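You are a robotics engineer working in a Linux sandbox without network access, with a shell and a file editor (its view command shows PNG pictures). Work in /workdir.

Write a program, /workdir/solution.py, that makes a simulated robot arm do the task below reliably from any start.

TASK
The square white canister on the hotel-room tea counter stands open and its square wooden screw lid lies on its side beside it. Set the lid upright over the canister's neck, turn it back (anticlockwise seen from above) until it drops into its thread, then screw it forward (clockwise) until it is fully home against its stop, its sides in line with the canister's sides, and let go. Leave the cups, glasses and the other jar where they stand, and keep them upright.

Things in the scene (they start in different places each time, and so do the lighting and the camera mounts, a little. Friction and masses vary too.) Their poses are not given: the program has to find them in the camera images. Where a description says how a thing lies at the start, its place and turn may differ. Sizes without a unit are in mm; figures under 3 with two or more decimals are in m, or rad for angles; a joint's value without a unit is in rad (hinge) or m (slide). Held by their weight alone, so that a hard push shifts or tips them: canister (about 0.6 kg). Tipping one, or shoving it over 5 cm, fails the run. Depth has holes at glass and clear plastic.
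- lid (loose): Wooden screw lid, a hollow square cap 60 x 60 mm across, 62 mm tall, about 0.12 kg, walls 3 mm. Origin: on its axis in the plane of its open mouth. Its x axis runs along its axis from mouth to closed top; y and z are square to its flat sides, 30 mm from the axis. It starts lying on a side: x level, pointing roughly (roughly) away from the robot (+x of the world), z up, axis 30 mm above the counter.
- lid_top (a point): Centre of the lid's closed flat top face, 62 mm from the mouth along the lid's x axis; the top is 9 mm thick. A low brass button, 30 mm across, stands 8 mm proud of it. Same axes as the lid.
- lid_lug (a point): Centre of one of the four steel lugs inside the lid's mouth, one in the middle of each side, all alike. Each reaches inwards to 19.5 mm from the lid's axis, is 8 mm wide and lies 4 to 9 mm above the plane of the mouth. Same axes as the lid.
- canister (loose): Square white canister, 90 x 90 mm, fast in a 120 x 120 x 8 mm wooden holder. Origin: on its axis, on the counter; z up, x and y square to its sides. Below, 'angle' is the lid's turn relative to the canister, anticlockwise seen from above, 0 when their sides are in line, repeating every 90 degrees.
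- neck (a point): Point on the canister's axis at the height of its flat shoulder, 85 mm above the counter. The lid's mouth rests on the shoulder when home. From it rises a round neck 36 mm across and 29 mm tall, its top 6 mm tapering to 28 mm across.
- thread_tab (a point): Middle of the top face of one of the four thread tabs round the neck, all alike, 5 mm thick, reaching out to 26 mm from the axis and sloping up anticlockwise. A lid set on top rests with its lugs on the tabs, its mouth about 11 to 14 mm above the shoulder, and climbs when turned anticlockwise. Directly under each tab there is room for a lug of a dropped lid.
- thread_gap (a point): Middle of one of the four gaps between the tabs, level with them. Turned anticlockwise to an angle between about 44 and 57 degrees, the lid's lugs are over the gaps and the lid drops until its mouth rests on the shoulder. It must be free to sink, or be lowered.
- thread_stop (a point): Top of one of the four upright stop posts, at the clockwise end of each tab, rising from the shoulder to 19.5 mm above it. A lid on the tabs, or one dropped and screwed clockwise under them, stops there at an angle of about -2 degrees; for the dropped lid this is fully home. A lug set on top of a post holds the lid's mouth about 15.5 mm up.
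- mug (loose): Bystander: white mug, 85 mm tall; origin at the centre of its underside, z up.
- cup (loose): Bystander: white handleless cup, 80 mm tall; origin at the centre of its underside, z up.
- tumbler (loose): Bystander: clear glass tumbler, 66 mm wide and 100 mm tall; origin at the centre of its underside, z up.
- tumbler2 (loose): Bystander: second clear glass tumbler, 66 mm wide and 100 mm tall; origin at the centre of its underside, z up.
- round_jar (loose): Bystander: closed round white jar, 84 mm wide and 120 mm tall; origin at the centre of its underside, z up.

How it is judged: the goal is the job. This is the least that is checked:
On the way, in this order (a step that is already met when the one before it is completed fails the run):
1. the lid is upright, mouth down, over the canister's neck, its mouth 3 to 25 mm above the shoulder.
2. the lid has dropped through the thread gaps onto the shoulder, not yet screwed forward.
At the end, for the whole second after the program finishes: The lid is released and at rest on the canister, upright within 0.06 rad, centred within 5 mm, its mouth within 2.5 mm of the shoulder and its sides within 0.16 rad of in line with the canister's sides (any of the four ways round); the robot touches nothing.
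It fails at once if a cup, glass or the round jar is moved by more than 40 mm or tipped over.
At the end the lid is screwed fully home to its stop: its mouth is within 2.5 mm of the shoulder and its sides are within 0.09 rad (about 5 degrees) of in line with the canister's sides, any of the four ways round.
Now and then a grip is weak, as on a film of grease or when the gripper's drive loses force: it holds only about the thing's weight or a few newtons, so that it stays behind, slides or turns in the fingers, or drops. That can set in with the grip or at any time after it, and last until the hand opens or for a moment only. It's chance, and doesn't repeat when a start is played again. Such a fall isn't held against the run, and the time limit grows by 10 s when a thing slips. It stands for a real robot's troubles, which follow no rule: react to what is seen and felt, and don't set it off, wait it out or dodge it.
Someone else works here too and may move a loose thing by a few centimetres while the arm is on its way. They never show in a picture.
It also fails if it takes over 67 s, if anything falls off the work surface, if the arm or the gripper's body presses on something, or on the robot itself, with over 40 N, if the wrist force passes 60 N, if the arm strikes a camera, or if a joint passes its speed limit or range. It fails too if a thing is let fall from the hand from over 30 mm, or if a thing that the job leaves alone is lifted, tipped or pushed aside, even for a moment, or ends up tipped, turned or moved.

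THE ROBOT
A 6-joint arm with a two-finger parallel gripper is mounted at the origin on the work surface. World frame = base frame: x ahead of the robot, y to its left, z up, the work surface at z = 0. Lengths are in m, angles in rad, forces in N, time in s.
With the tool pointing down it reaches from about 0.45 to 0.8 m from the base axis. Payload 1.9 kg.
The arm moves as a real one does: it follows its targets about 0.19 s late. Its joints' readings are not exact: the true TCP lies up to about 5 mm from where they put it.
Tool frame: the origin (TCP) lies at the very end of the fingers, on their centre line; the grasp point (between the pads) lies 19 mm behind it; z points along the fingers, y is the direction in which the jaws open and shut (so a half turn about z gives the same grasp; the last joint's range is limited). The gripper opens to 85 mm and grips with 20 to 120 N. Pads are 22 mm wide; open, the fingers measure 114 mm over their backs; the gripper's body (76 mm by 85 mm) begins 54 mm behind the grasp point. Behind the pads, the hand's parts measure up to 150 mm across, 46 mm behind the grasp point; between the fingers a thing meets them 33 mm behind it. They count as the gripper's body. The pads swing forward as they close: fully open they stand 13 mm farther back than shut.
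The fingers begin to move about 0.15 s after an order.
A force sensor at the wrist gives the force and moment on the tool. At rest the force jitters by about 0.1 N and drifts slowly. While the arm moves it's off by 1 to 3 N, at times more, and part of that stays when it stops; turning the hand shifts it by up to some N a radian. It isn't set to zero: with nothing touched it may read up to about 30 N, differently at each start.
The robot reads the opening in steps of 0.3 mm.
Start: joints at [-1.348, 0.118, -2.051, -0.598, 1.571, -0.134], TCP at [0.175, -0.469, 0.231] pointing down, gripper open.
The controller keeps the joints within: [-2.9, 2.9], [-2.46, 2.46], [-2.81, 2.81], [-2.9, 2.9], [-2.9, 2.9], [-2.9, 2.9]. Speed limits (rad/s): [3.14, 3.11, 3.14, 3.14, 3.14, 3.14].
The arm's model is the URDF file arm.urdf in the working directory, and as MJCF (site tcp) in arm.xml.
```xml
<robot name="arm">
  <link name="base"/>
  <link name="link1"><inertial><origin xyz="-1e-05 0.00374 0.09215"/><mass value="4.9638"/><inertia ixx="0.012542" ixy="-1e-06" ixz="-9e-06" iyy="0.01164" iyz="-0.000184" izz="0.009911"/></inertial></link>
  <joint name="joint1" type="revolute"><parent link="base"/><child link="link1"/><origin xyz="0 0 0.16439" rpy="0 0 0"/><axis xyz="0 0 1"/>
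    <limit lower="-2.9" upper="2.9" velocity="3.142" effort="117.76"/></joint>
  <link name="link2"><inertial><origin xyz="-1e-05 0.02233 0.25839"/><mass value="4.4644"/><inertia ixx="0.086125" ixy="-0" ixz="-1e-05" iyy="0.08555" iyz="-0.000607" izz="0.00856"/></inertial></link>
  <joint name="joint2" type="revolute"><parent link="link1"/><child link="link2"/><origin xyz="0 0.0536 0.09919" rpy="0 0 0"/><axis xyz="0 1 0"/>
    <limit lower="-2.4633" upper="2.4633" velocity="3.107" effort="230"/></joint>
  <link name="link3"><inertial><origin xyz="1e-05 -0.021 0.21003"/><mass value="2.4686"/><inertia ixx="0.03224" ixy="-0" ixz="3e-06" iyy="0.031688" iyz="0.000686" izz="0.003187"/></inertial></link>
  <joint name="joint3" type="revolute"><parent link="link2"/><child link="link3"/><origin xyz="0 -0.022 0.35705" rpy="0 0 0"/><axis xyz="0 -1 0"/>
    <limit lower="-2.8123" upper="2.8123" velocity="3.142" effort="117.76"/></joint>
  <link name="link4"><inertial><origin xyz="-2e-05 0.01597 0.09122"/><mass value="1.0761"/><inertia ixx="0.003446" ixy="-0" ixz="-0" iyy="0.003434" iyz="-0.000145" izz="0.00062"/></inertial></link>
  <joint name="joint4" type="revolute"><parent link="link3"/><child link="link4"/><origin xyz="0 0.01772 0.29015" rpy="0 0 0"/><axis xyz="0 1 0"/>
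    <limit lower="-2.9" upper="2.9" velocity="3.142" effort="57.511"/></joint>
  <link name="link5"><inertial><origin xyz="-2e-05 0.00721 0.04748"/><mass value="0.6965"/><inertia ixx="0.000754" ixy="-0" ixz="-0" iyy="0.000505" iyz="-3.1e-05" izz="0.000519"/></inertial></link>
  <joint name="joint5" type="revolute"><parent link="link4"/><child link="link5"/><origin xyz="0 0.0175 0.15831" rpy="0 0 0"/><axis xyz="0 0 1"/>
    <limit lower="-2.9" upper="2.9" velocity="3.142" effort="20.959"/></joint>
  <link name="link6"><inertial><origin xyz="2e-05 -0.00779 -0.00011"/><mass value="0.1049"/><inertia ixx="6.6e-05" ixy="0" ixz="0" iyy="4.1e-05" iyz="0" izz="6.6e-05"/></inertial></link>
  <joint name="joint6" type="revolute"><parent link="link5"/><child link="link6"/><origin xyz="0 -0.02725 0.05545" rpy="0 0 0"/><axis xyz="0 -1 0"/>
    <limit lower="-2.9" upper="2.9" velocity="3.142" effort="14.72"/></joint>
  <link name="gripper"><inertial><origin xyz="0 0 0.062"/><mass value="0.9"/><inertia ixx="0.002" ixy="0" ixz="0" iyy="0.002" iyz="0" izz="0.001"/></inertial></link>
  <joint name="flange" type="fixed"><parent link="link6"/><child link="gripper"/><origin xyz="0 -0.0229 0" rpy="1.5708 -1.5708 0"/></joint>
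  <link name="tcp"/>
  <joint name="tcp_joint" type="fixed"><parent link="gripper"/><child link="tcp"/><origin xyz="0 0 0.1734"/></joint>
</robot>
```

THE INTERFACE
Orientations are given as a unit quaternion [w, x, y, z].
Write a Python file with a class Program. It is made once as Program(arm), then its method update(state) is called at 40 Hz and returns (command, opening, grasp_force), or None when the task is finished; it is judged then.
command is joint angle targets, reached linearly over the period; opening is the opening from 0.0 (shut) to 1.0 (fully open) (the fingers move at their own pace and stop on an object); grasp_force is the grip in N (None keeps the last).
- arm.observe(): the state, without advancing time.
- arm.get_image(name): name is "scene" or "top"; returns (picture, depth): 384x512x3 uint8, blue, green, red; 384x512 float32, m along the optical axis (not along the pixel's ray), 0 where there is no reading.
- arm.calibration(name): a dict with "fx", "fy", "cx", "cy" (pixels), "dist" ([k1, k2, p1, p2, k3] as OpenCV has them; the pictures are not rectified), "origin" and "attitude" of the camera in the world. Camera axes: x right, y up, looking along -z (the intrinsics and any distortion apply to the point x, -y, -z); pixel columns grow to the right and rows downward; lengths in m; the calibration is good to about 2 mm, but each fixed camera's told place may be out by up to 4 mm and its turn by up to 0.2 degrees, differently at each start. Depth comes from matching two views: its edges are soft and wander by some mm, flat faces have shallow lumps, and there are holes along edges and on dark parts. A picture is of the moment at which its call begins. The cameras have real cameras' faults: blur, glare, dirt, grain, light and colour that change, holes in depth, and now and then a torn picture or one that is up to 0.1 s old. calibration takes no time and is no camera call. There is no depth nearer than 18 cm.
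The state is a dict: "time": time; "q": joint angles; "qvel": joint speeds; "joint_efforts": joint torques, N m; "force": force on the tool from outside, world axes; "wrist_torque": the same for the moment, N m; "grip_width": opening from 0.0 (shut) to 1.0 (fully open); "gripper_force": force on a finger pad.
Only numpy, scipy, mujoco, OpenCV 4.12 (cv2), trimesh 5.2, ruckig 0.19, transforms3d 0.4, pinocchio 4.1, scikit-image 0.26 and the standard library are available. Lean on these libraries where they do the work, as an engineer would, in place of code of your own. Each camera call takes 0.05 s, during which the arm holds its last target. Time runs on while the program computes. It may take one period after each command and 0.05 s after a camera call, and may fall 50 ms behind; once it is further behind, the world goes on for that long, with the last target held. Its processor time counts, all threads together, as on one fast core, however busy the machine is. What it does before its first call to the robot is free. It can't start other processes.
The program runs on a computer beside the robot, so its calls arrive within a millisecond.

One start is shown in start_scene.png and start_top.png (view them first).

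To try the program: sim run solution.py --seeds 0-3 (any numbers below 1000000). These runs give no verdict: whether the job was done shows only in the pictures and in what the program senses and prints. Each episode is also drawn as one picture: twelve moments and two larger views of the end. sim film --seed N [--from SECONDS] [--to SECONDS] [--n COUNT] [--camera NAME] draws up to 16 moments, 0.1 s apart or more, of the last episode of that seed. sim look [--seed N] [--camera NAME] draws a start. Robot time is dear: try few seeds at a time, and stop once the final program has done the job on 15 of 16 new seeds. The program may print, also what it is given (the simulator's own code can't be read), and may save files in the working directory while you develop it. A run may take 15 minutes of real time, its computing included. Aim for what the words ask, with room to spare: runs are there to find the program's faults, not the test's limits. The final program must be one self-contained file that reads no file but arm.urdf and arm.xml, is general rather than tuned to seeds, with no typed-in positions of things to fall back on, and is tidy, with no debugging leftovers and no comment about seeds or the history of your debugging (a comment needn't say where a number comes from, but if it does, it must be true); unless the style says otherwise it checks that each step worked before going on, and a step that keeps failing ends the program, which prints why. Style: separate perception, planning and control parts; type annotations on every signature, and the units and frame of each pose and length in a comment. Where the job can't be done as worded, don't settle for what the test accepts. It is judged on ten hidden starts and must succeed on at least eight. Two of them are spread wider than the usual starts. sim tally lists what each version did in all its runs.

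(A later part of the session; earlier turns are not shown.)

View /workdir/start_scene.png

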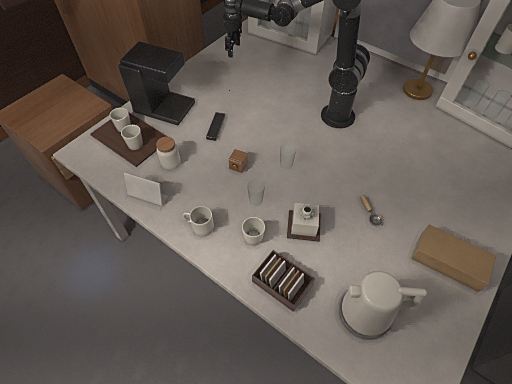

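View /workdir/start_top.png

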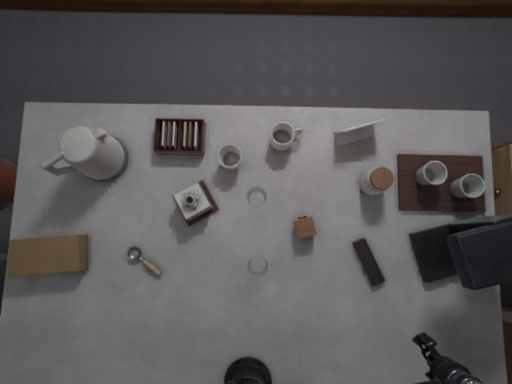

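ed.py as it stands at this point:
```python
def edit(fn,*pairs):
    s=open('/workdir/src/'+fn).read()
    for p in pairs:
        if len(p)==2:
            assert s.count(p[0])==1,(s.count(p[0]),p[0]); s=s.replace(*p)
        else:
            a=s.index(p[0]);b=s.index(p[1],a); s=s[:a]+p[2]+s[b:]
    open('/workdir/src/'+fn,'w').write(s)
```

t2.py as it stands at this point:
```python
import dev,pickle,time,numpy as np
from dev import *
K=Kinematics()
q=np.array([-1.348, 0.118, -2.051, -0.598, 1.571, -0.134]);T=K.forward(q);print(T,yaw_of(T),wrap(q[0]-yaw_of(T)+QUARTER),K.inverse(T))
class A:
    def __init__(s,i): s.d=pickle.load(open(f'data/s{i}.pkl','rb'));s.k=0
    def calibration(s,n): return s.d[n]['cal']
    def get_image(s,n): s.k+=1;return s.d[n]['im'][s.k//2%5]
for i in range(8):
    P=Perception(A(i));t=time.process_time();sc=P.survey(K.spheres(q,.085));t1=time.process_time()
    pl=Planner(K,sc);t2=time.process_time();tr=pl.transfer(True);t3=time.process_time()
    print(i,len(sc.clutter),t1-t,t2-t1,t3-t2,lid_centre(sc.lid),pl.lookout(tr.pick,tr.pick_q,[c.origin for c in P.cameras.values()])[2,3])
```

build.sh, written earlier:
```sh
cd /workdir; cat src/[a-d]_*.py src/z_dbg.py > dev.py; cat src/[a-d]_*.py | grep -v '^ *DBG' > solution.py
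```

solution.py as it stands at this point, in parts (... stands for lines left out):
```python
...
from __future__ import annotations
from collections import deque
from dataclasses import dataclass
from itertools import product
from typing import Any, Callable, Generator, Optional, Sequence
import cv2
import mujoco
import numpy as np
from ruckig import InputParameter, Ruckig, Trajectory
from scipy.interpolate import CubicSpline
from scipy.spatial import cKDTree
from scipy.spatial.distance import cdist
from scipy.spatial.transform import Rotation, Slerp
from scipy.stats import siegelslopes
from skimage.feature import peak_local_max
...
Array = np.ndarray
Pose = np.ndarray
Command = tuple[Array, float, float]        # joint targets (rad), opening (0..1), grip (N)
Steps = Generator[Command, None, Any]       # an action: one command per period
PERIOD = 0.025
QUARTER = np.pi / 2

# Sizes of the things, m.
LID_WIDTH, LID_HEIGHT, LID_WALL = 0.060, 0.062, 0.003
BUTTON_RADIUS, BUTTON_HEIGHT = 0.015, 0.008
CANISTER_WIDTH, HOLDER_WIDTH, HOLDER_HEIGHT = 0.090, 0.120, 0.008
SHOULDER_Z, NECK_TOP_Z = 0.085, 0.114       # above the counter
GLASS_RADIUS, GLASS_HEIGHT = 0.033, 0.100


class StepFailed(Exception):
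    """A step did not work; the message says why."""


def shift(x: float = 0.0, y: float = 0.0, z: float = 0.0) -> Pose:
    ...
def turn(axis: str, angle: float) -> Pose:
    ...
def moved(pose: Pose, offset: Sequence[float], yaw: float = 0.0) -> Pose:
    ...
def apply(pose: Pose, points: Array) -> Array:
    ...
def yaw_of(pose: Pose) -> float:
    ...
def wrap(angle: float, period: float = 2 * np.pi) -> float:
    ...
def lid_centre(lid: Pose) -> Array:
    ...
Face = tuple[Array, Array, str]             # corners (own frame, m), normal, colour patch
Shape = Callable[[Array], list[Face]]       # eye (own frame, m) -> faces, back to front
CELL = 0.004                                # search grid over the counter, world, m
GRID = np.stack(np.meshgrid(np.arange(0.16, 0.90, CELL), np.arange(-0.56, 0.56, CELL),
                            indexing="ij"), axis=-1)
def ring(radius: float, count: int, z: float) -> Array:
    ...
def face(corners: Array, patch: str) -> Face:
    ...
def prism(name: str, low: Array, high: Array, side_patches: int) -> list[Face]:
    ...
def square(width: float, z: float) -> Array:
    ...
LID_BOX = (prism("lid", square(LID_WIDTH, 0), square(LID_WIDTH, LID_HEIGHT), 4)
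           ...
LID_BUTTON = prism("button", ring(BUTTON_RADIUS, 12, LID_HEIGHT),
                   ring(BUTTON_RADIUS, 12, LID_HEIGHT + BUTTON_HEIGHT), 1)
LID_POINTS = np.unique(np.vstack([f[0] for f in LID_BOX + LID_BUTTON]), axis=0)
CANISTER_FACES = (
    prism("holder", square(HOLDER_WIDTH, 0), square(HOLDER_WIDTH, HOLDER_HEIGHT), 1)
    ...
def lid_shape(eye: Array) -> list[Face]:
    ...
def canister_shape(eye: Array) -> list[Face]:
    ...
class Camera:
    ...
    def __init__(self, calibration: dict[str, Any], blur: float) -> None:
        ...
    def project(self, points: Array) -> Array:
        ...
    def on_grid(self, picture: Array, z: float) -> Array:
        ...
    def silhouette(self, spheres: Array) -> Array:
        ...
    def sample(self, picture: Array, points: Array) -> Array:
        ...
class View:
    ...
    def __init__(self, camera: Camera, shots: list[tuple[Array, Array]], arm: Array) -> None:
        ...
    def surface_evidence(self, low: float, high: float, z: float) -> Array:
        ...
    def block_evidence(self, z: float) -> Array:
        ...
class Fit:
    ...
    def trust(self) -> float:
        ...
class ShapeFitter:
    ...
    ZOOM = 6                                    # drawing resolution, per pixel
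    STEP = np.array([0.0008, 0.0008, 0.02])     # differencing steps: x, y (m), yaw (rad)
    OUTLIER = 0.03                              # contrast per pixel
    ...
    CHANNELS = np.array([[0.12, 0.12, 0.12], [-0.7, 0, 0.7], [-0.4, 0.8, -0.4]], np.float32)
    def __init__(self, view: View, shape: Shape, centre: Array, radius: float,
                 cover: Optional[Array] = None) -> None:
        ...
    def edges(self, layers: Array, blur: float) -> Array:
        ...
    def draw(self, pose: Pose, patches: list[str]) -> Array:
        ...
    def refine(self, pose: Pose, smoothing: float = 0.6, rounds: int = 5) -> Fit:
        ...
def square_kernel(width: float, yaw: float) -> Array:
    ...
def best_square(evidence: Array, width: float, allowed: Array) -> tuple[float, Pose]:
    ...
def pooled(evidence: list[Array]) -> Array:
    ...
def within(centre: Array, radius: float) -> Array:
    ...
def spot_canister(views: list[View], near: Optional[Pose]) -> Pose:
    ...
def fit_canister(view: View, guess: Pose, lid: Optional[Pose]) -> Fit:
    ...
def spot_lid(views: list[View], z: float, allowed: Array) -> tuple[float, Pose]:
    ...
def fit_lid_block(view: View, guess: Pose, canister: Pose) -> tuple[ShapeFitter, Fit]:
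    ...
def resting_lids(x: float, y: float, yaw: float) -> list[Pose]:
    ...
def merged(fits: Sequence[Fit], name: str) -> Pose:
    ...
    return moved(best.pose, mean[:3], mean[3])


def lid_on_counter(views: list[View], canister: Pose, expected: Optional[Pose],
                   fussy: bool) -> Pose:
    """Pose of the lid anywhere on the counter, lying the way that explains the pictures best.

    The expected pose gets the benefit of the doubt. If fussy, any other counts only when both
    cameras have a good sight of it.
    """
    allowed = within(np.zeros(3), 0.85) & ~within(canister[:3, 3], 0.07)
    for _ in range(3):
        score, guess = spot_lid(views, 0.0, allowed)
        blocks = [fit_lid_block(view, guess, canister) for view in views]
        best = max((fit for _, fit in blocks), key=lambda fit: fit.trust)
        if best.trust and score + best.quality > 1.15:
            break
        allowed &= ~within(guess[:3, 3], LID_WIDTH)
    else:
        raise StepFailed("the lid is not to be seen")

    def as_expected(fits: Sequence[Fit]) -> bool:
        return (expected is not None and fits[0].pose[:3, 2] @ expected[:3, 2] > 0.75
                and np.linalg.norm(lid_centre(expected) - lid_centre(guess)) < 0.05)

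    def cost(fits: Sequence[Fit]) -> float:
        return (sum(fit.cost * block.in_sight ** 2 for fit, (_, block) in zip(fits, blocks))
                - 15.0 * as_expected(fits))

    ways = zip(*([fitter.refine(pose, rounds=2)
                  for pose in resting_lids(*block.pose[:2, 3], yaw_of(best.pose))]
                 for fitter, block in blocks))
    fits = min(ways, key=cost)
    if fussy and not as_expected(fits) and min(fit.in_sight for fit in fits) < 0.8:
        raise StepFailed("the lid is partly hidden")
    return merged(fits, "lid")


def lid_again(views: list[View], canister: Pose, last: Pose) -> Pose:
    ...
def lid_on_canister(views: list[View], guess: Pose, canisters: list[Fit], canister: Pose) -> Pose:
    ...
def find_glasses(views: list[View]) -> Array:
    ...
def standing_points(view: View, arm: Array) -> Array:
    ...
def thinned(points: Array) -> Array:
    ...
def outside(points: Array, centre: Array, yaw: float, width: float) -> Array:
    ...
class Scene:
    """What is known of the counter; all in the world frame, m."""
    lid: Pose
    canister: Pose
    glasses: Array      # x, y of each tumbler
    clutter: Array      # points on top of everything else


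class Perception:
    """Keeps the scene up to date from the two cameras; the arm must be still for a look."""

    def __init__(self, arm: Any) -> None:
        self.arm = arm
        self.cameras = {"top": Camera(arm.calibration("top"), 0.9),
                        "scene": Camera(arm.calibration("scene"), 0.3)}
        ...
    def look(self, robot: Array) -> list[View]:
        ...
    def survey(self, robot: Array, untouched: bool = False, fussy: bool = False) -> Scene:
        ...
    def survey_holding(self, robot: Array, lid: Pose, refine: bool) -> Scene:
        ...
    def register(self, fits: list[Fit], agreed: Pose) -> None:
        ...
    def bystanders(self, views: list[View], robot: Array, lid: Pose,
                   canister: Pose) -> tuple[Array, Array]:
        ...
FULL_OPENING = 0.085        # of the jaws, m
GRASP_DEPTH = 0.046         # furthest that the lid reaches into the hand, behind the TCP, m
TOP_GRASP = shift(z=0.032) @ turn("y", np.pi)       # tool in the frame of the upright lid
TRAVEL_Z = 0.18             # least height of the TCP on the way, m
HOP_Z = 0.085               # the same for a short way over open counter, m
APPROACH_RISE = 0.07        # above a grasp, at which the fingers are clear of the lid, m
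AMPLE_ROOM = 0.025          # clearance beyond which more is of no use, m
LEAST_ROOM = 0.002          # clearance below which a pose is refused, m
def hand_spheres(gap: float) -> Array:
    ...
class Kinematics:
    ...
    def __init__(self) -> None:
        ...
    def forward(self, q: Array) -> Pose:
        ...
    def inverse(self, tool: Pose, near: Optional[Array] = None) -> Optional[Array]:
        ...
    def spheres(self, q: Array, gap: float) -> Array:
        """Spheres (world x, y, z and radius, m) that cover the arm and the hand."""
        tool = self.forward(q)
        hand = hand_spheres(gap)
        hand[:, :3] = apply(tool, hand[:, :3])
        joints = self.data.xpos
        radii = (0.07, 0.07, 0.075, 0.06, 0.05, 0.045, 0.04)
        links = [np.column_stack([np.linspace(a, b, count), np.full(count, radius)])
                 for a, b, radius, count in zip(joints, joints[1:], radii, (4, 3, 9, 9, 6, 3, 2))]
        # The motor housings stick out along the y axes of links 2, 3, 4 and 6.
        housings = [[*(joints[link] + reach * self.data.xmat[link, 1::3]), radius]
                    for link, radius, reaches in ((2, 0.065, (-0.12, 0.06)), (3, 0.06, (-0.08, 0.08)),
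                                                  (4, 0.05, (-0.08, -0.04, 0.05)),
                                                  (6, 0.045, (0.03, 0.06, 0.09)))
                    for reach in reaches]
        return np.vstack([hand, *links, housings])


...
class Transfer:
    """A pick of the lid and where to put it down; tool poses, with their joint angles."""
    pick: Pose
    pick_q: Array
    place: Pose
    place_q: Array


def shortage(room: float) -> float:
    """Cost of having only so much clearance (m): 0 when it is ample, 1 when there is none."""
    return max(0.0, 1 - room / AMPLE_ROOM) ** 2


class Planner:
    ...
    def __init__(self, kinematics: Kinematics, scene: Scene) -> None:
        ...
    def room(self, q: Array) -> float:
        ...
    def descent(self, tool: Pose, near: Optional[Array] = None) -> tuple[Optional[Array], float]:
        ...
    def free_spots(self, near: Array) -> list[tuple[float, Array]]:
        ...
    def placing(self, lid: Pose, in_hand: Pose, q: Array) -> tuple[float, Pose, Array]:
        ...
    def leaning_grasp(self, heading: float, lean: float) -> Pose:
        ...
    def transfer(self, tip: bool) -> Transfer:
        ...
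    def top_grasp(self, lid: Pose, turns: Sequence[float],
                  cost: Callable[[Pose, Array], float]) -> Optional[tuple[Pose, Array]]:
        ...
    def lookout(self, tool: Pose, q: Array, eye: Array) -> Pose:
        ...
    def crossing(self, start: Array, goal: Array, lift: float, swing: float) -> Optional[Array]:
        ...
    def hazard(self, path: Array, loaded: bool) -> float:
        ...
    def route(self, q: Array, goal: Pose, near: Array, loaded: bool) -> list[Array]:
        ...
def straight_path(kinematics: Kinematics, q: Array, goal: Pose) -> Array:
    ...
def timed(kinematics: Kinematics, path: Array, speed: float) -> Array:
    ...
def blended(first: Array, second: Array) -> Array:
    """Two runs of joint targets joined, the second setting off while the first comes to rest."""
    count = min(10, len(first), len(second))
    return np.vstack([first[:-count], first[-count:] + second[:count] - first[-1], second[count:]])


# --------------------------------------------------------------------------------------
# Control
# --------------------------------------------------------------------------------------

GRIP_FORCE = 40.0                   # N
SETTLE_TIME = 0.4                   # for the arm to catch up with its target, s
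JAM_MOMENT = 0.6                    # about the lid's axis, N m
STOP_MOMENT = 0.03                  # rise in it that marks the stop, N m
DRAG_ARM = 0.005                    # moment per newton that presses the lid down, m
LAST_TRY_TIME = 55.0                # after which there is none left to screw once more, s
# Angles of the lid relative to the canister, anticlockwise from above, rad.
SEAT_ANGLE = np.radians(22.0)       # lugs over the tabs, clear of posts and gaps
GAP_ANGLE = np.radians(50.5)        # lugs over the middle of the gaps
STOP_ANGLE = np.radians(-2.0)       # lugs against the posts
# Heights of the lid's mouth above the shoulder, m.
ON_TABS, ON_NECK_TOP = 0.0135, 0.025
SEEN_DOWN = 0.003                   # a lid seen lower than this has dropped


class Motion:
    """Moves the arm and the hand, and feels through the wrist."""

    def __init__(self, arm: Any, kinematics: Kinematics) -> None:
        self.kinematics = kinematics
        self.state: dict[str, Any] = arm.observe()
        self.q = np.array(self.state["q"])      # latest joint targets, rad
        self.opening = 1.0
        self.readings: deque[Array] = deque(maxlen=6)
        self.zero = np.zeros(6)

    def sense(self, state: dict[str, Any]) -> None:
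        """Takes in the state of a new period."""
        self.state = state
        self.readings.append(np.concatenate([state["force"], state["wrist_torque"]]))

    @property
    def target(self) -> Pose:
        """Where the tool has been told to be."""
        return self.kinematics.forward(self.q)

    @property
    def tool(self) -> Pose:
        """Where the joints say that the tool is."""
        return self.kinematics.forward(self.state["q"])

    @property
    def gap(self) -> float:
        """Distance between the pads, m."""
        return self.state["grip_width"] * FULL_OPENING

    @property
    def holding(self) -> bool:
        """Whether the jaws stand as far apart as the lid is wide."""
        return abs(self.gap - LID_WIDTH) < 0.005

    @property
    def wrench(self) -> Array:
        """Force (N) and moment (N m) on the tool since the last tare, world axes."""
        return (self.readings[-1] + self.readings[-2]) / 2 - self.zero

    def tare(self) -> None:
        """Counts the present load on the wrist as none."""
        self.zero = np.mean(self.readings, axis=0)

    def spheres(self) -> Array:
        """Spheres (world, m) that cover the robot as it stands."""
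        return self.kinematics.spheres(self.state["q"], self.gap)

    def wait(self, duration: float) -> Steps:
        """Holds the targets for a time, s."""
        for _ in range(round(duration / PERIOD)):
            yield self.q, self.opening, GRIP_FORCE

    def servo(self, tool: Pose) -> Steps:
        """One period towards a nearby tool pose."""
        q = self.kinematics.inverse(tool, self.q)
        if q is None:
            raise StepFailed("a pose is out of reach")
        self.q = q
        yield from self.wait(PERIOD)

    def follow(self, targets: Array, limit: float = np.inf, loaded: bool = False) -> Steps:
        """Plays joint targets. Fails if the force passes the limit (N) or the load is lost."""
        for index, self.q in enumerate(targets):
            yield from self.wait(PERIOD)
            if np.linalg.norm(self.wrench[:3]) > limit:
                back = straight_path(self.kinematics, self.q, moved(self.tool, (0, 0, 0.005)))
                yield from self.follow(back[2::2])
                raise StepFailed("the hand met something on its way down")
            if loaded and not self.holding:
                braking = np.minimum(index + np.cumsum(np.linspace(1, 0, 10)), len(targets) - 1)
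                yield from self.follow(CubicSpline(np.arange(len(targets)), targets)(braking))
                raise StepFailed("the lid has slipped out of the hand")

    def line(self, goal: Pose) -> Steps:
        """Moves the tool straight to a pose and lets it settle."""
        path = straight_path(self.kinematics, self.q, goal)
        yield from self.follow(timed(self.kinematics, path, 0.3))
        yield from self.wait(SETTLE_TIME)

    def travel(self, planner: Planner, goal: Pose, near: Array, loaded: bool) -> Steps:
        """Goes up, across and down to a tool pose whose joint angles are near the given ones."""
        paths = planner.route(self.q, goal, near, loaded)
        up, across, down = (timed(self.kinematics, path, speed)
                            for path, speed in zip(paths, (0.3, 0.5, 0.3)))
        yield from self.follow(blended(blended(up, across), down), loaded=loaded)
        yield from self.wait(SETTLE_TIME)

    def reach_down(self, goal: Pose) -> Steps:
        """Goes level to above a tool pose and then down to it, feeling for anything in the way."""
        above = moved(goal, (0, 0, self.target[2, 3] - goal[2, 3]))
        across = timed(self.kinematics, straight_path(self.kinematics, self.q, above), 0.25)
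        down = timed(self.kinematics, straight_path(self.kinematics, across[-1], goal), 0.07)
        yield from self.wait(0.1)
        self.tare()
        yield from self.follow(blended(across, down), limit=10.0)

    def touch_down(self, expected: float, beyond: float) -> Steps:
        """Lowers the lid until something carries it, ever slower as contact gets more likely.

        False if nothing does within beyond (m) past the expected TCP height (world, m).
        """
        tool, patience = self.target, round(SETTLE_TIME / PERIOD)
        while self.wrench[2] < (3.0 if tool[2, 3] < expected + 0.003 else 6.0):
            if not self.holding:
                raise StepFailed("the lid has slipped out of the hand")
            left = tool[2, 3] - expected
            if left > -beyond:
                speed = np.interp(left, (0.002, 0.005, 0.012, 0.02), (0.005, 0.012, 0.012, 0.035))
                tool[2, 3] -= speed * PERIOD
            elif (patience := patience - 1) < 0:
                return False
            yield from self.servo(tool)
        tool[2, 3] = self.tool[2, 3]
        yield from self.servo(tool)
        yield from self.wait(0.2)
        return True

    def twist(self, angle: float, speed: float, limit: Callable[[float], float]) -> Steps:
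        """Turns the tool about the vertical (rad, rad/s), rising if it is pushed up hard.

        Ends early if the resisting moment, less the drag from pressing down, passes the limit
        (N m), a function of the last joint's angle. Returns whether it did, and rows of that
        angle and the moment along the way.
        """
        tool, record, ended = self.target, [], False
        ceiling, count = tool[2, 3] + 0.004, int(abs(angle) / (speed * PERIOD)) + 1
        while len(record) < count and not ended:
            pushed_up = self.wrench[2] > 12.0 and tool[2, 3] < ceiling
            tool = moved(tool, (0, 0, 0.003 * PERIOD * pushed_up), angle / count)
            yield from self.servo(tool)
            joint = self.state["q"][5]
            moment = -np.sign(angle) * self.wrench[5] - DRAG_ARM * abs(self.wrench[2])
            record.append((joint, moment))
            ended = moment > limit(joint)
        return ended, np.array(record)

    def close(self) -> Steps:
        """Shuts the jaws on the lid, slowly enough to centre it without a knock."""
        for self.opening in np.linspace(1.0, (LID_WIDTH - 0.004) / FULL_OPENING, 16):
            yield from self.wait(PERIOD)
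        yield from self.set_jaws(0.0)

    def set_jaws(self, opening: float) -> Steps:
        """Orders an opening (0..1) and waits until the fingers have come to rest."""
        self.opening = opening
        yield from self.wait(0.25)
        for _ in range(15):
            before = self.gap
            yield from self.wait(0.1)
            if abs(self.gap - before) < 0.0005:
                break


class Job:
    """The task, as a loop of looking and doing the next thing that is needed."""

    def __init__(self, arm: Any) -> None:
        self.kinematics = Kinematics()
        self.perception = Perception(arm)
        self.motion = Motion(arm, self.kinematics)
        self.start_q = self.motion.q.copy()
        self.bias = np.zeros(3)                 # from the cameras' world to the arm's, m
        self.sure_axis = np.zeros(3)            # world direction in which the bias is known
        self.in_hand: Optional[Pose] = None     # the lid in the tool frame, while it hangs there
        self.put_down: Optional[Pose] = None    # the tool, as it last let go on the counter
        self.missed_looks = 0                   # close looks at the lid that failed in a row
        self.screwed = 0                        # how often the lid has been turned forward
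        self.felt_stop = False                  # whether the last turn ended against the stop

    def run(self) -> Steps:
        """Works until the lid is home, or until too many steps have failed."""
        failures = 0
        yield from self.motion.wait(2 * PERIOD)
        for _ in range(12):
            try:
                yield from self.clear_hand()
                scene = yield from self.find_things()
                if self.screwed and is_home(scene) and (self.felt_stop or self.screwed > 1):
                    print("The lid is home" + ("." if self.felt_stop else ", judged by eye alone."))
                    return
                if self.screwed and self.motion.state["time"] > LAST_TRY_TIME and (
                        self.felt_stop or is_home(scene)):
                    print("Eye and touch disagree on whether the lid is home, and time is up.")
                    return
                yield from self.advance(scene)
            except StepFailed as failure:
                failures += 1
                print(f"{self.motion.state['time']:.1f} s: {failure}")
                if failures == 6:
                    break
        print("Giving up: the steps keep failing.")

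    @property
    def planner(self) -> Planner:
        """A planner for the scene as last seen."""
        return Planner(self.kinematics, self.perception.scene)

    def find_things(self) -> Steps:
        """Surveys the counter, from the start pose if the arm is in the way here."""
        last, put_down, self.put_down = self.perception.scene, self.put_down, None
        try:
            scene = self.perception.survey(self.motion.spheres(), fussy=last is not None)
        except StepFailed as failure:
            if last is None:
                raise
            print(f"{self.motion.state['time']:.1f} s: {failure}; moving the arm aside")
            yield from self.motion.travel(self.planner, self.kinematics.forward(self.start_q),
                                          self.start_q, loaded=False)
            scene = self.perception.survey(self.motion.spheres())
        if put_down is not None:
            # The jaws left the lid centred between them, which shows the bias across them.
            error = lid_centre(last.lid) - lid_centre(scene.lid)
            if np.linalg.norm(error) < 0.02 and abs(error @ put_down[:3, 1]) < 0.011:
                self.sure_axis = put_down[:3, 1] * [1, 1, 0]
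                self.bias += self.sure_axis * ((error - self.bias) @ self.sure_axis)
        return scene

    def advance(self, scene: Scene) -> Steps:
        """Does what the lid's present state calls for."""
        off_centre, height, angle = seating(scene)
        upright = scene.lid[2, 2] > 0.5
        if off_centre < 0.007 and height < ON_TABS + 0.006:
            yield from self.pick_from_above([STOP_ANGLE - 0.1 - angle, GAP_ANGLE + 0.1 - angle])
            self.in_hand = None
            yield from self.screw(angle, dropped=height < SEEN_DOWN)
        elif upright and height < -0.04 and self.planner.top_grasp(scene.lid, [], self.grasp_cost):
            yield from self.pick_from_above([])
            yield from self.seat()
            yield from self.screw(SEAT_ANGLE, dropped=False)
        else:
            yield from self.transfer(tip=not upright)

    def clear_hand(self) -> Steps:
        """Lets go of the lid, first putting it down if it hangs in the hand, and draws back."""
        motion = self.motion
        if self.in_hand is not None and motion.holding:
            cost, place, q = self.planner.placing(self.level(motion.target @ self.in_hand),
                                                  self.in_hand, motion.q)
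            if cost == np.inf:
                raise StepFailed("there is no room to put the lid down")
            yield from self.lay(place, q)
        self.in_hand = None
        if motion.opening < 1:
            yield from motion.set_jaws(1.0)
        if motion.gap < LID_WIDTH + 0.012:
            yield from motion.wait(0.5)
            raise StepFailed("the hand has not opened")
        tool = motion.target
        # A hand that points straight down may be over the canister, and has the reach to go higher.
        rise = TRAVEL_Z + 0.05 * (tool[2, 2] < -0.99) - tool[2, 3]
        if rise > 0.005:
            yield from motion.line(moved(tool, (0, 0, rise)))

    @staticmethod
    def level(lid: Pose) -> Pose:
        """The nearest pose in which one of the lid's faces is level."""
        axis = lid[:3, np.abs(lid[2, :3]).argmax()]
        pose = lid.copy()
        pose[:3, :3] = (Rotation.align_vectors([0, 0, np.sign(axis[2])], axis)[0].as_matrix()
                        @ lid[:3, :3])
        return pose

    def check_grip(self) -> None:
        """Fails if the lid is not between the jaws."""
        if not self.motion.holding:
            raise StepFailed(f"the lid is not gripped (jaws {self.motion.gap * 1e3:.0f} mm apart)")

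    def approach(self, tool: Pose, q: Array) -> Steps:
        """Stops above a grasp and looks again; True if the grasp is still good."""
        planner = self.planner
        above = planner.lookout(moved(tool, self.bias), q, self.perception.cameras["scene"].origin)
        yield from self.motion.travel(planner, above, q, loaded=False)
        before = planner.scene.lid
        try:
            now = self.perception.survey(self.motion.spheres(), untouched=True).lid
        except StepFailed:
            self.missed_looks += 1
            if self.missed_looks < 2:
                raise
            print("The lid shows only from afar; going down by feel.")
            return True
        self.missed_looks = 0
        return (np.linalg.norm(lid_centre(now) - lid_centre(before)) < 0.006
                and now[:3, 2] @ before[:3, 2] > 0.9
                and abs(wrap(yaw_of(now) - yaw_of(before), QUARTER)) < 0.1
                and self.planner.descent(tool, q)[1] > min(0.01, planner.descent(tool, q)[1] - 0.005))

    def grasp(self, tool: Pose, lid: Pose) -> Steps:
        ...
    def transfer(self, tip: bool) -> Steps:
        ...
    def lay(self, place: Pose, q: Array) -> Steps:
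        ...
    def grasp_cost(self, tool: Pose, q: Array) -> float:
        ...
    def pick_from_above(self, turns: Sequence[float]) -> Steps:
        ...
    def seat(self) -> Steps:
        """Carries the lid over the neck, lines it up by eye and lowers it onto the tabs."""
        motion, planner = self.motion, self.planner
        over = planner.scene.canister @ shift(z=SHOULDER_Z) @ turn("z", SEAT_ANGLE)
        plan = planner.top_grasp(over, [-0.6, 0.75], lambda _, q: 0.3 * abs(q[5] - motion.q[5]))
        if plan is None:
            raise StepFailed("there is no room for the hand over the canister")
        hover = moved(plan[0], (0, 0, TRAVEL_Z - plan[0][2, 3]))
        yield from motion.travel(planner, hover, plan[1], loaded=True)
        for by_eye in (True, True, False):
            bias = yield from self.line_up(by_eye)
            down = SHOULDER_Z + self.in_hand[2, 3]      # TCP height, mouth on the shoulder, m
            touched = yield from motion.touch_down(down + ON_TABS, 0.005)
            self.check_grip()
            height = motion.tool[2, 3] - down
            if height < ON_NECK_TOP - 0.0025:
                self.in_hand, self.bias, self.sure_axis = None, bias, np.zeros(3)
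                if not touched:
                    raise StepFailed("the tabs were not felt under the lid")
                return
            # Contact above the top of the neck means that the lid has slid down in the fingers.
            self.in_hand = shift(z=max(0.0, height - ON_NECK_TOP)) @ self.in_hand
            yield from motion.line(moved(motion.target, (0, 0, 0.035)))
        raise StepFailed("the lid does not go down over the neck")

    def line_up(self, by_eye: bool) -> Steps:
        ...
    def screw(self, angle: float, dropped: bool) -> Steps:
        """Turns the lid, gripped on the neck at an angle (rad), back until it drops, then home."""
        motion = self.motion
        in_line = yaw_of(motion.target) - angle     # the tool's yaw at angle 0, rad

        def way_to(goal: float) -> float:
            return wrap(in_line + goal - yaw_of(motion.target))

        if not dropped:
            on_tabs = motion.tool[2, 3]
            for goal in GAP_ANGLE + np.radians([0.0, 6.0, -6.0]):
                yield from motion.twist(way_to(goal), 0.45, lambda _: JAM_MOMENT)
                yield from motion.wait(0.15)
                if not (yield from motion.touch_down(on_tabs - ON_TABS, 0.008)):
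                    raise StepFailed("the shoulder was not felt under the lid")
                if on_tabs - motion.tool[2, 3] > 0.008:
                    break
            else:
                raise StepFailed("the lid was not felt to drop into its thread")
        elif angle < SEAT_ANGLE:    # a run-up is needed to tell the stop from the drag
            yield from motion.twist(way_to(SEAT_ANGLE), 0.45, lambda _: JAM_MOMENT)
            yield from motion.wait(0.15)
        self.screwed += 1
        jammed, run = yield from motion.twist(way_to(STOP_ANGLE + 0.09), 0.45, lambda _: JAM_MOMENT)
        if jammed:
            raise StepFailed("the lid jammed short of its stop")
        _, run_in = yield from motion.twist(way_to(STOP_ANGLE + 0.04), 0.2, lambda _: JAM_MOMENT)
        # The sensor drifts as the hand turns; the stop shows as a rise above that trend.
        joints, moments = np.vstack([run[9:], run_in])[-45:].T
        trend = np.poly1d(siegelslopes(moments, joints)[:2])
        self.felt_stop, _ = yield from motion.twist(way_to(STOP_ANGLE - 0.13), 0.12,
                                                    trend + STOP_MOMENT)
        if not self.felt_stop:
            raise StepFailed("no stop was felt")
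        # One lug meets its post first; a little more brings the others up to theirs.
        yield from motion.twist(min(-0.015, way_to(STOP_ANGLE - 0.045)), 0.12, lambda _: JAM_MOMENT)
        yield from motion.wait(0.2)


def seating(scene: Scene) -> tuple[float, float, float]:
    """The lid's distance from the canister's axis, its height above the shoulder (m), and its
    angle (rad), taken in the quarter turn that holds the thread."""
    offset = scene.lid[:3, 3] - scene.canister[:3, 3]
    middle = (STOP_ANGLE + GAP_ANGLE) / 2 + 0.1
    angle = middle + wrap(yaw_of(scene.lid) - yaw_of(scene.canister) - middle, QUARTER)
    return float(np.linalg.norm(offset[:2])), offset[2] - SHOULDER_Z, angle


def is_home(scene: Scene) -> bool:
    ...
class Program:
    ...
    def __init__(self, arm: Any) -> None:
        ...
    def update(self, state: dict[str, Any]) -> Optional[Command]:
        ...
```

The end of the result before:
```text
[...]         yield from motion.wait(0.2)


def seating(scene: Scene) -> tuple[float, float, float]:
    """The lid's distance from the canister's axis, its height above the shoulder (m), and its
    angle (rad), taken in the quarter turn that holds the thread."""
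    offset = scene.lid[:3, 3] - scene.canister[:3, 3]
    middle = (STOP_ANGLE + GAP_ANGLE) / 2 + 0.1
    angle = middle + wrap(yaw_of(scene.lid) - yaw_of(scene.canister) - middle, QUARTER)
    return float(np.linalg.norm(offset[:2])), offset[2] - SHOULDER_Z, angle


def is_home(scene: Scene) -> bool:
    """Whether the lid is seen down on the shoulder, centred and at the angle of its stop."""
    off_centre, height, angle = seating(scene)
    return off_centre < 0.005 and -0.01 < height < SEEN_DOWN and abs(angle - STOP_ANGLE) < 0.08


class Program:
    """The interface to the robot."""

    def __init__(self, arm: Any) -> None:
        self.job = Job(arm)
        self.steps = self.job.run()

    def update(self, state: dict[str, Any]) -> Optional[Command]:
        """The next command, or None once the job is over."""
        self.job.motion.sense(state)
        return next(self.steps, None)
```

```bash
cd /workdir; python3 - <<'E'
from ed import edit
s=open('src/d_ctrl.py').read()
consts=s[s.index('# Angles of the lid'):s.index('\n\nclass Motion')]
seat=s[s.index('def seating'):s.index('class Program')]
edit('d_ctrl.py',(consts,''),(seat,''),
("    @staticmethod\n    def level","    def check_grip",""),
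("self.level(motion","levelled(motion"),
('''        for index, self.q in enumerate(targets):
''','''        for index, q in enumerate(targets):
            self.q = q
'''),
('''        for self.opening in np.linspace(1.0, (LID_WIDTH - 0.004) / FULL_OPENING, 16):
''','''        for opening in np.linspace(1.0, (LID_WIDTH - 0.004) / FULL_OPENING, 16):
            self.opening = float(opening)
'''),
("    def run(self)","    @property\n    def planner",'''    def run(self) -> Steps:
        """Works until the lid is home, or until too many steps have failed."""
        failures, reason = 0, "the lid does not stay as it is put"
        yield from self.motion.wait(2 * PERIOD)
        for _ in range(12):
            try:
                yield from self.clear_hand()
                if failures >= 6:
                    break
                scene = yield from self.find_things()
                if (outcome := self.outcome(scene)) is not None:
                    off_centre, height, angle = seating(scene)
                    self.report(f"{outcome}; seen {off_centre * 1e3:.1f} mm off centre, "
                                f"{height * 1e3:.1f} mm up, at {np.degrees(angle):.1f} degrees")
                    return
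                yield from self.advance(scene)
            except StepFailed as failure:
                failures, reason = failures + 1, str(failure)
                self.report(reason)
        self.report(f"giving up, as steps keep failing; last of all, {reason}")

    def outcome(self, scene: Scene) -> Optional[str]:
        """How the job has ended, or None if there is more to do."""
        seen_home = self.screwed > 0 and is_home(scene)
        late = self.motion.state["time"] > LAST_TRY_TIME
        if seen_home and self.felt_stop:
            return "the lid is home against its stop"
        if seen_home and (late or self.screwed > 1):
            return "the lid looks home, though its stop was not felt"
        if self.felt_stop and late:
            return "the stop was felt but the lid does not look home, and time is up"
        return None

    def report(self, message: str) -> None:
        """Prints a message with the time."""
        print(f"{self.motion.state['time']:.1f} s: {message}")

'''),
('''print(f"{self.motion.state['time']:.1f} s: {failure}; moving the arm aside")''','''self.report(f"{failure}; moving the arm aside")'''),
('''print("The lid shows only from afar; going down by feel.")''','''self.report("the lid shows only from afar; going down by feel")'''),
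('''        self.missed_looks = 0
        return (''','''        self.missed_looks = 0
        room_needed = min(0.01, planner.descent(tool, q)[1] - 0.005)    # m
        return ('''),
("> min(0.01, planner.descent(tool, q)[1] - 0.005))","> room_needed)"),
("            on_tabs = motion.tool[2, 3]\n","            on_tabs = motion.tool[2, 3]             # TCP height, world, m\n"),
("            height = motion.tool[2, 3] - down\n","            height = motion.tool[2, 3] - down           # of the mouth above the shoulder, m\n"),
('''                raise StepFailed("the lid was not felt to drop into its thread")
''','''                raise StepFailed("the lid was not felt to drop into its thread")
            self.report(f"the lid has dropped {(on_tabs - motion.tool[2, 3]) * 1e3:.1f} mm")
'''),
)
edit('a_head.py',("GLASS_RADIUS, GLASS_HEIGHT = 0.033, 0.100\n","GLASS_RADIUS, GLASS_HEIGHT = 0.033, 0.100\n"+consts))
edit('b_perc.py',("class Perception:",seat+"class Perception:"),
('''        return (expected is not None and fits[0].pose[:3, 2] @ expected[:3, 2] > 0.75
''','''        if expected is None:
            return fits[0].pose[0, 2] > 0.4
        return (fits[0].pose[:3, 2] @ expected[:3, 2] > 0.75
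'''),
('''    The expected pose gets the benefit of the doubt. If fussy, any other counts only when both
    cameras have a good sight of it.''','''    The expected pose, or else any that points away from the robot, gets the benefit of the
    doubt. If fussy, another counts only when both cameras have a good sight of it.'''))
edit('c_plan.py',("def shortage(",'''def levelled(lid: Pose) -> Pose:
    """The nearest pose in which one of the lid's faces is level."""
    axis = lid[:3, np.abs(lid[2, :3]).argmax()]
    righting = Rotation.align_vectors([0, 0, np.sign(axis[2])], axis)[0]
    pose = lid.copy()
    pose[:3, :3] = righting.as_matrix() @ lid[:3, :3]
    return pose


def shortage('''),
("        housings = [","        return np.vstack([hand,",'''        motors = ((2, 0.065, (-0.12, 0.06)), (3, 0.06, (-0.08, 0.08)),
                  (4, 0.05, (-0.08, -0.04, 0.05)), (6, 0.045, (0.03, 0.06, 0.09)))
        housings = [[*(joints[link] + reach * self.data.xmat[link, 1::3]), radius]
                    for link, radius, reaches in motors for reach in reaches]
'''))
E
sh build.sh; awk 'length>100{print FILENAME":"FNR}' solution.py; grep -n -i 'dbg\|seed' solution.py
cat > inj/putback.py <<'E'
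_l = Job.line_up
def l(s, e, n=[0]):
    n[0]+=1
    if n[0]==1: raise StepFailed('staged: cannot line up')
    return (yield from _l(s, e))
Job.line_up = l
E
cat dev.py inj/putback.py > dev_putback.py; sim run dev_putback.py --seeds 30 | grep -v drawn; md5sum solution.py; sim run solution.py --seeds 1000-1007
```

```text
solution.py:706
solution.py:1264
seed 30: ran (54.59 s, 5.27 s of it while the program computed)
  peaks (forces smoothed over 0.04 s; joint_speed as a share of its limit): {'wrist_N': 7.06, 'joint_speed': 0.51}
  printed:
      0.1 transfer 2.044 lean 20.000 70.000 room 0.031 0.025 [ 0.624 -0.094] [ 0.585 -0.133]
      4.0 approach 0.092 [-1.286 -1.296  0.   ] 0.031 0.031
     12.0 laid True 0.600
     13.8 put error [ 2.126 -0.037 -0.   ]
     17.0 approach 0.102 [-0.603 -0.761  0.   ] 0.053 0.053
    22.2 s: staged: cannot line up
     26.9 laid True 0.475
     28.9 put error [-1.08   2.248 -0.   ]
     31.8 approach 0.102 [1.252 0.554 0.   ] 0.030 0.030
     36.8 line up [-1.118  0.102 -0.   ] 0.029 resid [-1.723  2.14   0.   ] yaw err -0.836
     41.0 seated True 14.071 [-1.211 -0.34   5.916 -0.112  0.255 -0.014]
     44.2 drop 50.500 13.441 [-0.435 -0.371  5.698 -0.245  0.231  0.09 ]
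     46.7 stop True -1.286 [-0.263 -0.07 ] [ 0.983  0.598  7.834 -0.119 -0.298 -0.035]
     49.0 seating 0.394 -1.863 -1.160
    The lid is home.
    DONE at 49.0333
     52.5 seating 0.508 -2.578 -1.376
    CHECK canister moved [-1.336 -0.306] -1.5 glasses [0. 4.]
    log 46846
1 run
328df897b8f2f3096de2e64ede7efc8e  solution.py
seed 1000: ran (39.23 s, 3.92 s of it while the program computed)
  peaks (forces smoothed over 0.04 s; joint_speed as a share of its limit): {'wrist_N': 8.07, 'joint_speed': 0.51}; upsets: ['lid was moved 30 mm at 3.2 s']
  printed:
    The lid is home.
seed 1001: ran (39.08 s, 4.78 s of it while the program computed)
  peaks (forces smoothed over 0.04 s; joint_speed as a share of its limit): {'wrist_N': 9.24, 'joint_speed': 0.51}; upsets: ['lid was moved 31 mm at 2.5 s']
  printed:
    The lid is home.
seed 1002: ran (37.31 s, 3.73 s of it while the program computed)
  peaks (forces smoothed over 0.04 s; joint_speed as a share of its limit): {'wrist_N': 8.16, 'joint_speed': 0.5}
  printed:
    The lid is home.
seed 1003: ran (50.84 s, 5.47 s of it while the program computed)
  peaks (forces smoothed over 0.04 s; joint_speed as a share of its limit): {'wrist_N': 7.95, 'joint_speed': 0.51}; upsets: ['lid was moved 34 mm at 2.6 s']
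  printed:
    The lid is home.
seed 1004: ran (39.45 s, 4.3 s of it while the program computed)
  peaks (forces smoothed over 0.04 s; joint_speed as a share of its limit): {'wrist_N': 8.49, 'joint_speed': 0.51}; upsets: ['lid was moved 32 mm at 2.7 s']
  printed:
    The lid is home.
seed 1005: ran (36.59 s, 3.32 s of it while the program computed)
  peaks (forces smoothed over 0.04 s; joint_speed as a share of its limit): {'wrist_N': 7.11, 'joint_speed': 0.51}
  printed:
    The lid is home.
seed 1006: ran (39.0 s, 4.47 s of it while the program computed)
  peaks (forces smoothed over 0.04 s; joint_speed as a share of its limit): {'wrist_N': 10.74, 'joint_speed': 0.51}; upsets: ['lid was moved 27 mm at 3.1 s']
  printed:
    The lid is home.
seed 1007: ran (38.33 s, 4.36 s of it while the program computed)
  peaks (forces smoothed over 0.04 s; joint_speed as a share of its limit): {'wrist_N': 8.85, 'joint_speed': 0.51}; upsets: ['lid was moved 19 mm at 3.1 s']
  printed:
    The lid is home.
seed 1000 drawn, picture: /workdir/pics/film_58_1000.png
seed 1001 drawn, picture: /workdir/pics/film_58_1001.png
seed 1002 drawn, picture: /workdir/pics/film_58_1002.png
seed 1003 drawn, picture: /workdir/pics/film_58_1003.png
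seed 1004 drawn, picture: /workdir/pics/film_58_1004.png
seed 1005 drawn, picture: /workdir/pics/film_58_1005.png
seed 1006 drawn, picture: /workdir/pics/film_58_1006.png
seed 1007 drawn, picture: /workdir/pics/film_58_1007.png
8 run
Traceback (most recent call last):
  File "<stdin>", line 5, in <module>
  File "/workdir/ed.py", line 5, in edit
    assert s.count(p[0])==1,(s.count(p[0]),p[0]); s=s.replace(*p)
           ^^^^^^^^^^^^^^^^
AssertionError: (0, '        self.missed_looks = 0\n        return (')
```

```bash
cd /workdir; set -e; python3 - <<'E'
from ed import edit
s=open('src/d_ctrl.py').read()
consts=s[s.index('# Angles of the lid'):s.index('\n\nclass Motion')]
seat=s[s.index('def seating'):s.index('class Program')]
edit('d_ctrl.py',(consts,''),(seat,''),
("    @staticmethod\n    def level","    def check_grip",""),
("self.level(motion","levelled(motion"),
('''        for index, self.q in enumerate(targets):
''','''        for index, q in enumerate(targets):
            self.q = q
'''),
('''        for self.opening in np.linspace(1.0, (LID_WIDTH - 0.004) / FULL_OPENING, 16):
''','''        for opening in np.linspace(1.0, (LID_WIDTH - 0.004) / FULL_OPENING, 16):
            self.opening = float(opening)
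'''),
("    def run(self)","    @property\n    def planner",'''    def run(self) -> Steps:
        """Works until the lid is home, or until too many steps have failed."""
        failures, reason = 0, "the lid does not stay as it is put"
        yield from self.motion.wait(2 * PERIOD)
        for _ in range(12):
            try:
                yield from self.clear_hand()
                if failures >= 6:
                    break
                scene = yield from self.find_things()
                if (outcome := self.outcome(scene)) is not None:
                    off_centre, height, angle = seating(scene)
                    self.report(f"{outcome}; seen {off_centre * 1e3:.1f} mm off centre, "
                                f"{height * 1e3:.1f} mm up, at {np.degrees(angle):.1f} degrees")
                    return
                yield from self.advance(scene)
            except StepFailed as failure:
                failures, reason = failures + 1, str(failure)
                self.report(reason)
        self.report(f"giving up, as steps keep failing; last of all, {reason}")

    def outcome(self, scene: Scene) -> Optional[str]:
        """How the job has ended, or None if there is more to do."""
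        seen_home = self.screwed > 0 and is_home(scene)
        late = self.motion.state["time"] > LAST_TRY_TIME
        if seen_home and self.felt_stop:
            return "the lid is home against its stop"
        if seen_home and (late or self.screwed > 1):
            return "the lid looks home, though its stop was not felt"
        if self.felt_stop and late:
            return "the stop was felt but the lid does not look home, and time is up"
        return None

    def report(self, message: str) -> None:
        """Prints a message with the time."""
        print(f"{self.motion.state['time']:.1f} s: {message}")

'''),
('''print(f"{self.motion.state['time']:.1f} s: {failure}; moving the arm aside")''','''self.report(f"{failure}; moving the arm aside")'''),
('''print("The lid shows only from afar; going down by feel.")''','''self.report("the lid shows only from afar; going down by feel")'''),
('''            return True
        self.missed_looks = 0
''','''            return True
        self.missed_looks = 0
        room_needed = min(0.01, planner.descent(tool, q)[1] - 0.005)    # m
'''),
("> min(0.01, planner.descent(tool, q)[1] - 0.005))","> room_needed)"),
("            on_tabs = motion.tool[2, 3]\n","            on_tabs = motion.tool[2, 3]             # TCP height, world, m\n"),
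("            height = motion.tool[2, 3] - down\n","            height = motion.tool[2, 3] - down           # of the mouth above the shoulder, m\n"),
('''                raise StepFailed("the lid was not felt to drop into its thread")
''','''                raise StepFailed("the lid was not felt to drop into its thread")
            self.report(f"the lid has sunk {(on_tabs - motion.tool[2, 3]) * 1e3:.1f} mm")
'''),
)
edit('a_head.py',("GLASS_RADIUS, GLASS_HEIGHT = 0.033, 0.100\n","GLASS_RADIUS, GLASS_HEIGHT = 0.033, 0.100\n"+consts))
edit('b_perc.py',("class Perception:",seat+"class Perception:"),
('''        return (expected is not None and fits[0].pose[:3, 2] @ expected[:3, 2] > 0.75
''','''        if expected is None:
            return fits[0].pose[0, 2] > 0.4
        return (fits[0].pose[:3, 2] @ expected[:3, 2] > 0.75
'''),
('''    The expected pose gets the benefit of the doubt. If fussy, any other counts only when both
    cameras have a good sight of it.''','''    The expected pose, or else any that points away from the robot, gets the benefit of the
    doubt. If fussy, another counts only when both cameras have a good sight of it.'''))
edit('c_plan.py',("def shortage(",'''def levelled(lid: Pose) -> Pose:
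    """The nearest pose in which one of the lid's faces is level."""
    axis = lid[:3, np.abs(lid[2, :3]).argmax()]
    righting = Rotation.align_vectors([0, 0, np.sign(axis[2])], axis)[0]
    pose = lid.copy()
    pose[:3, :3] = righting.as_matrix() @ lid[:3, :3]
    return pose


def shortage('''),
("        housings = [","        return np.vstack([hand,",'''        motors = ((2, 0.065, (-0.12, 0.06)), (3, 0.06, (-0.08, 0.08)),
                  (4, 0.05, (-0.08, -0.04, 0.05)), (6, 0.045, (0.03, 0.06, 0.09)))
        housings = [[*(joints[link] + reach * self.data.xmat[link, 1::3]), radius]
                    for link, radius, reaches in motors for reach in reaches]
'''))
E
sh build.sh; awk 'length>100{print FILENAME":"FNR}' solution.py; grep -n -i 'dbg\|seed' solution.py || true; grep -c 'def outcome' solution.py
python3 - <<'E'
import ast,solution as s,numpy as np
t=ast.parse(open('solution.py').read())
print('unannotated',[f.name for f in ast.walk(t) if isinstance(f,ast.FunctionDef) and (f.returns is None or any(a.annotation is None and a.arg!='self' for a in f.args.args))])
print(s.levelled(s.turn('x',.1)).round(3)[2])
E
python3 t2.py | tail -4; md5sum solution.py
```

View /workdir/pics/film_58_1003.png

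```text
1
unannotated []
[ 0. -0.  1.  0.]
 [-0.937 -0.349  0.    -0.468]
 [-0.    -0.    -1.     0.231]
 [ 0.     0.     0.     1.   ]] 1.9275889390008114 -1.7047926122059147 [-1.348  0.118 -2.051 -0.598  1.571 -0.134]
  0.0 transfer 2.907 lean 20.000 70.000 room 0.017 0.025 [ 0.529 -0.07 ] [ 0.565 -0.153]
5250d2b5d152f12f3d0be6c701f35829  solution.py
Traceback (most recent call last):
  File "/workdir/t2.py", line 12, in <module>
    print(i,len(sc.clutter),t1-t,t2-t1,t3-t2,lid_centre(sc.lid),pl.lookout(tr.pick,tr.pick_q,[c.origin for c in P.cameras.values()])[2,3])
                                                                ~~~~~~~~~~^^^^^^^^^^^^^^^^^^^^^^^^^^^^^^^^^^^^^^^^^^^^^^^^^^^^^^^^^^
  File "/workdir/dev.py", line 905, in lookout
    rays = (corners - eye) / np.linalg.norm(corners - eye, axis=1, keepdims=True)
            ~~~~~~~~^~~~~
ValueError: operands could not be broadcast together with shapes (8,3) (2,3)
```

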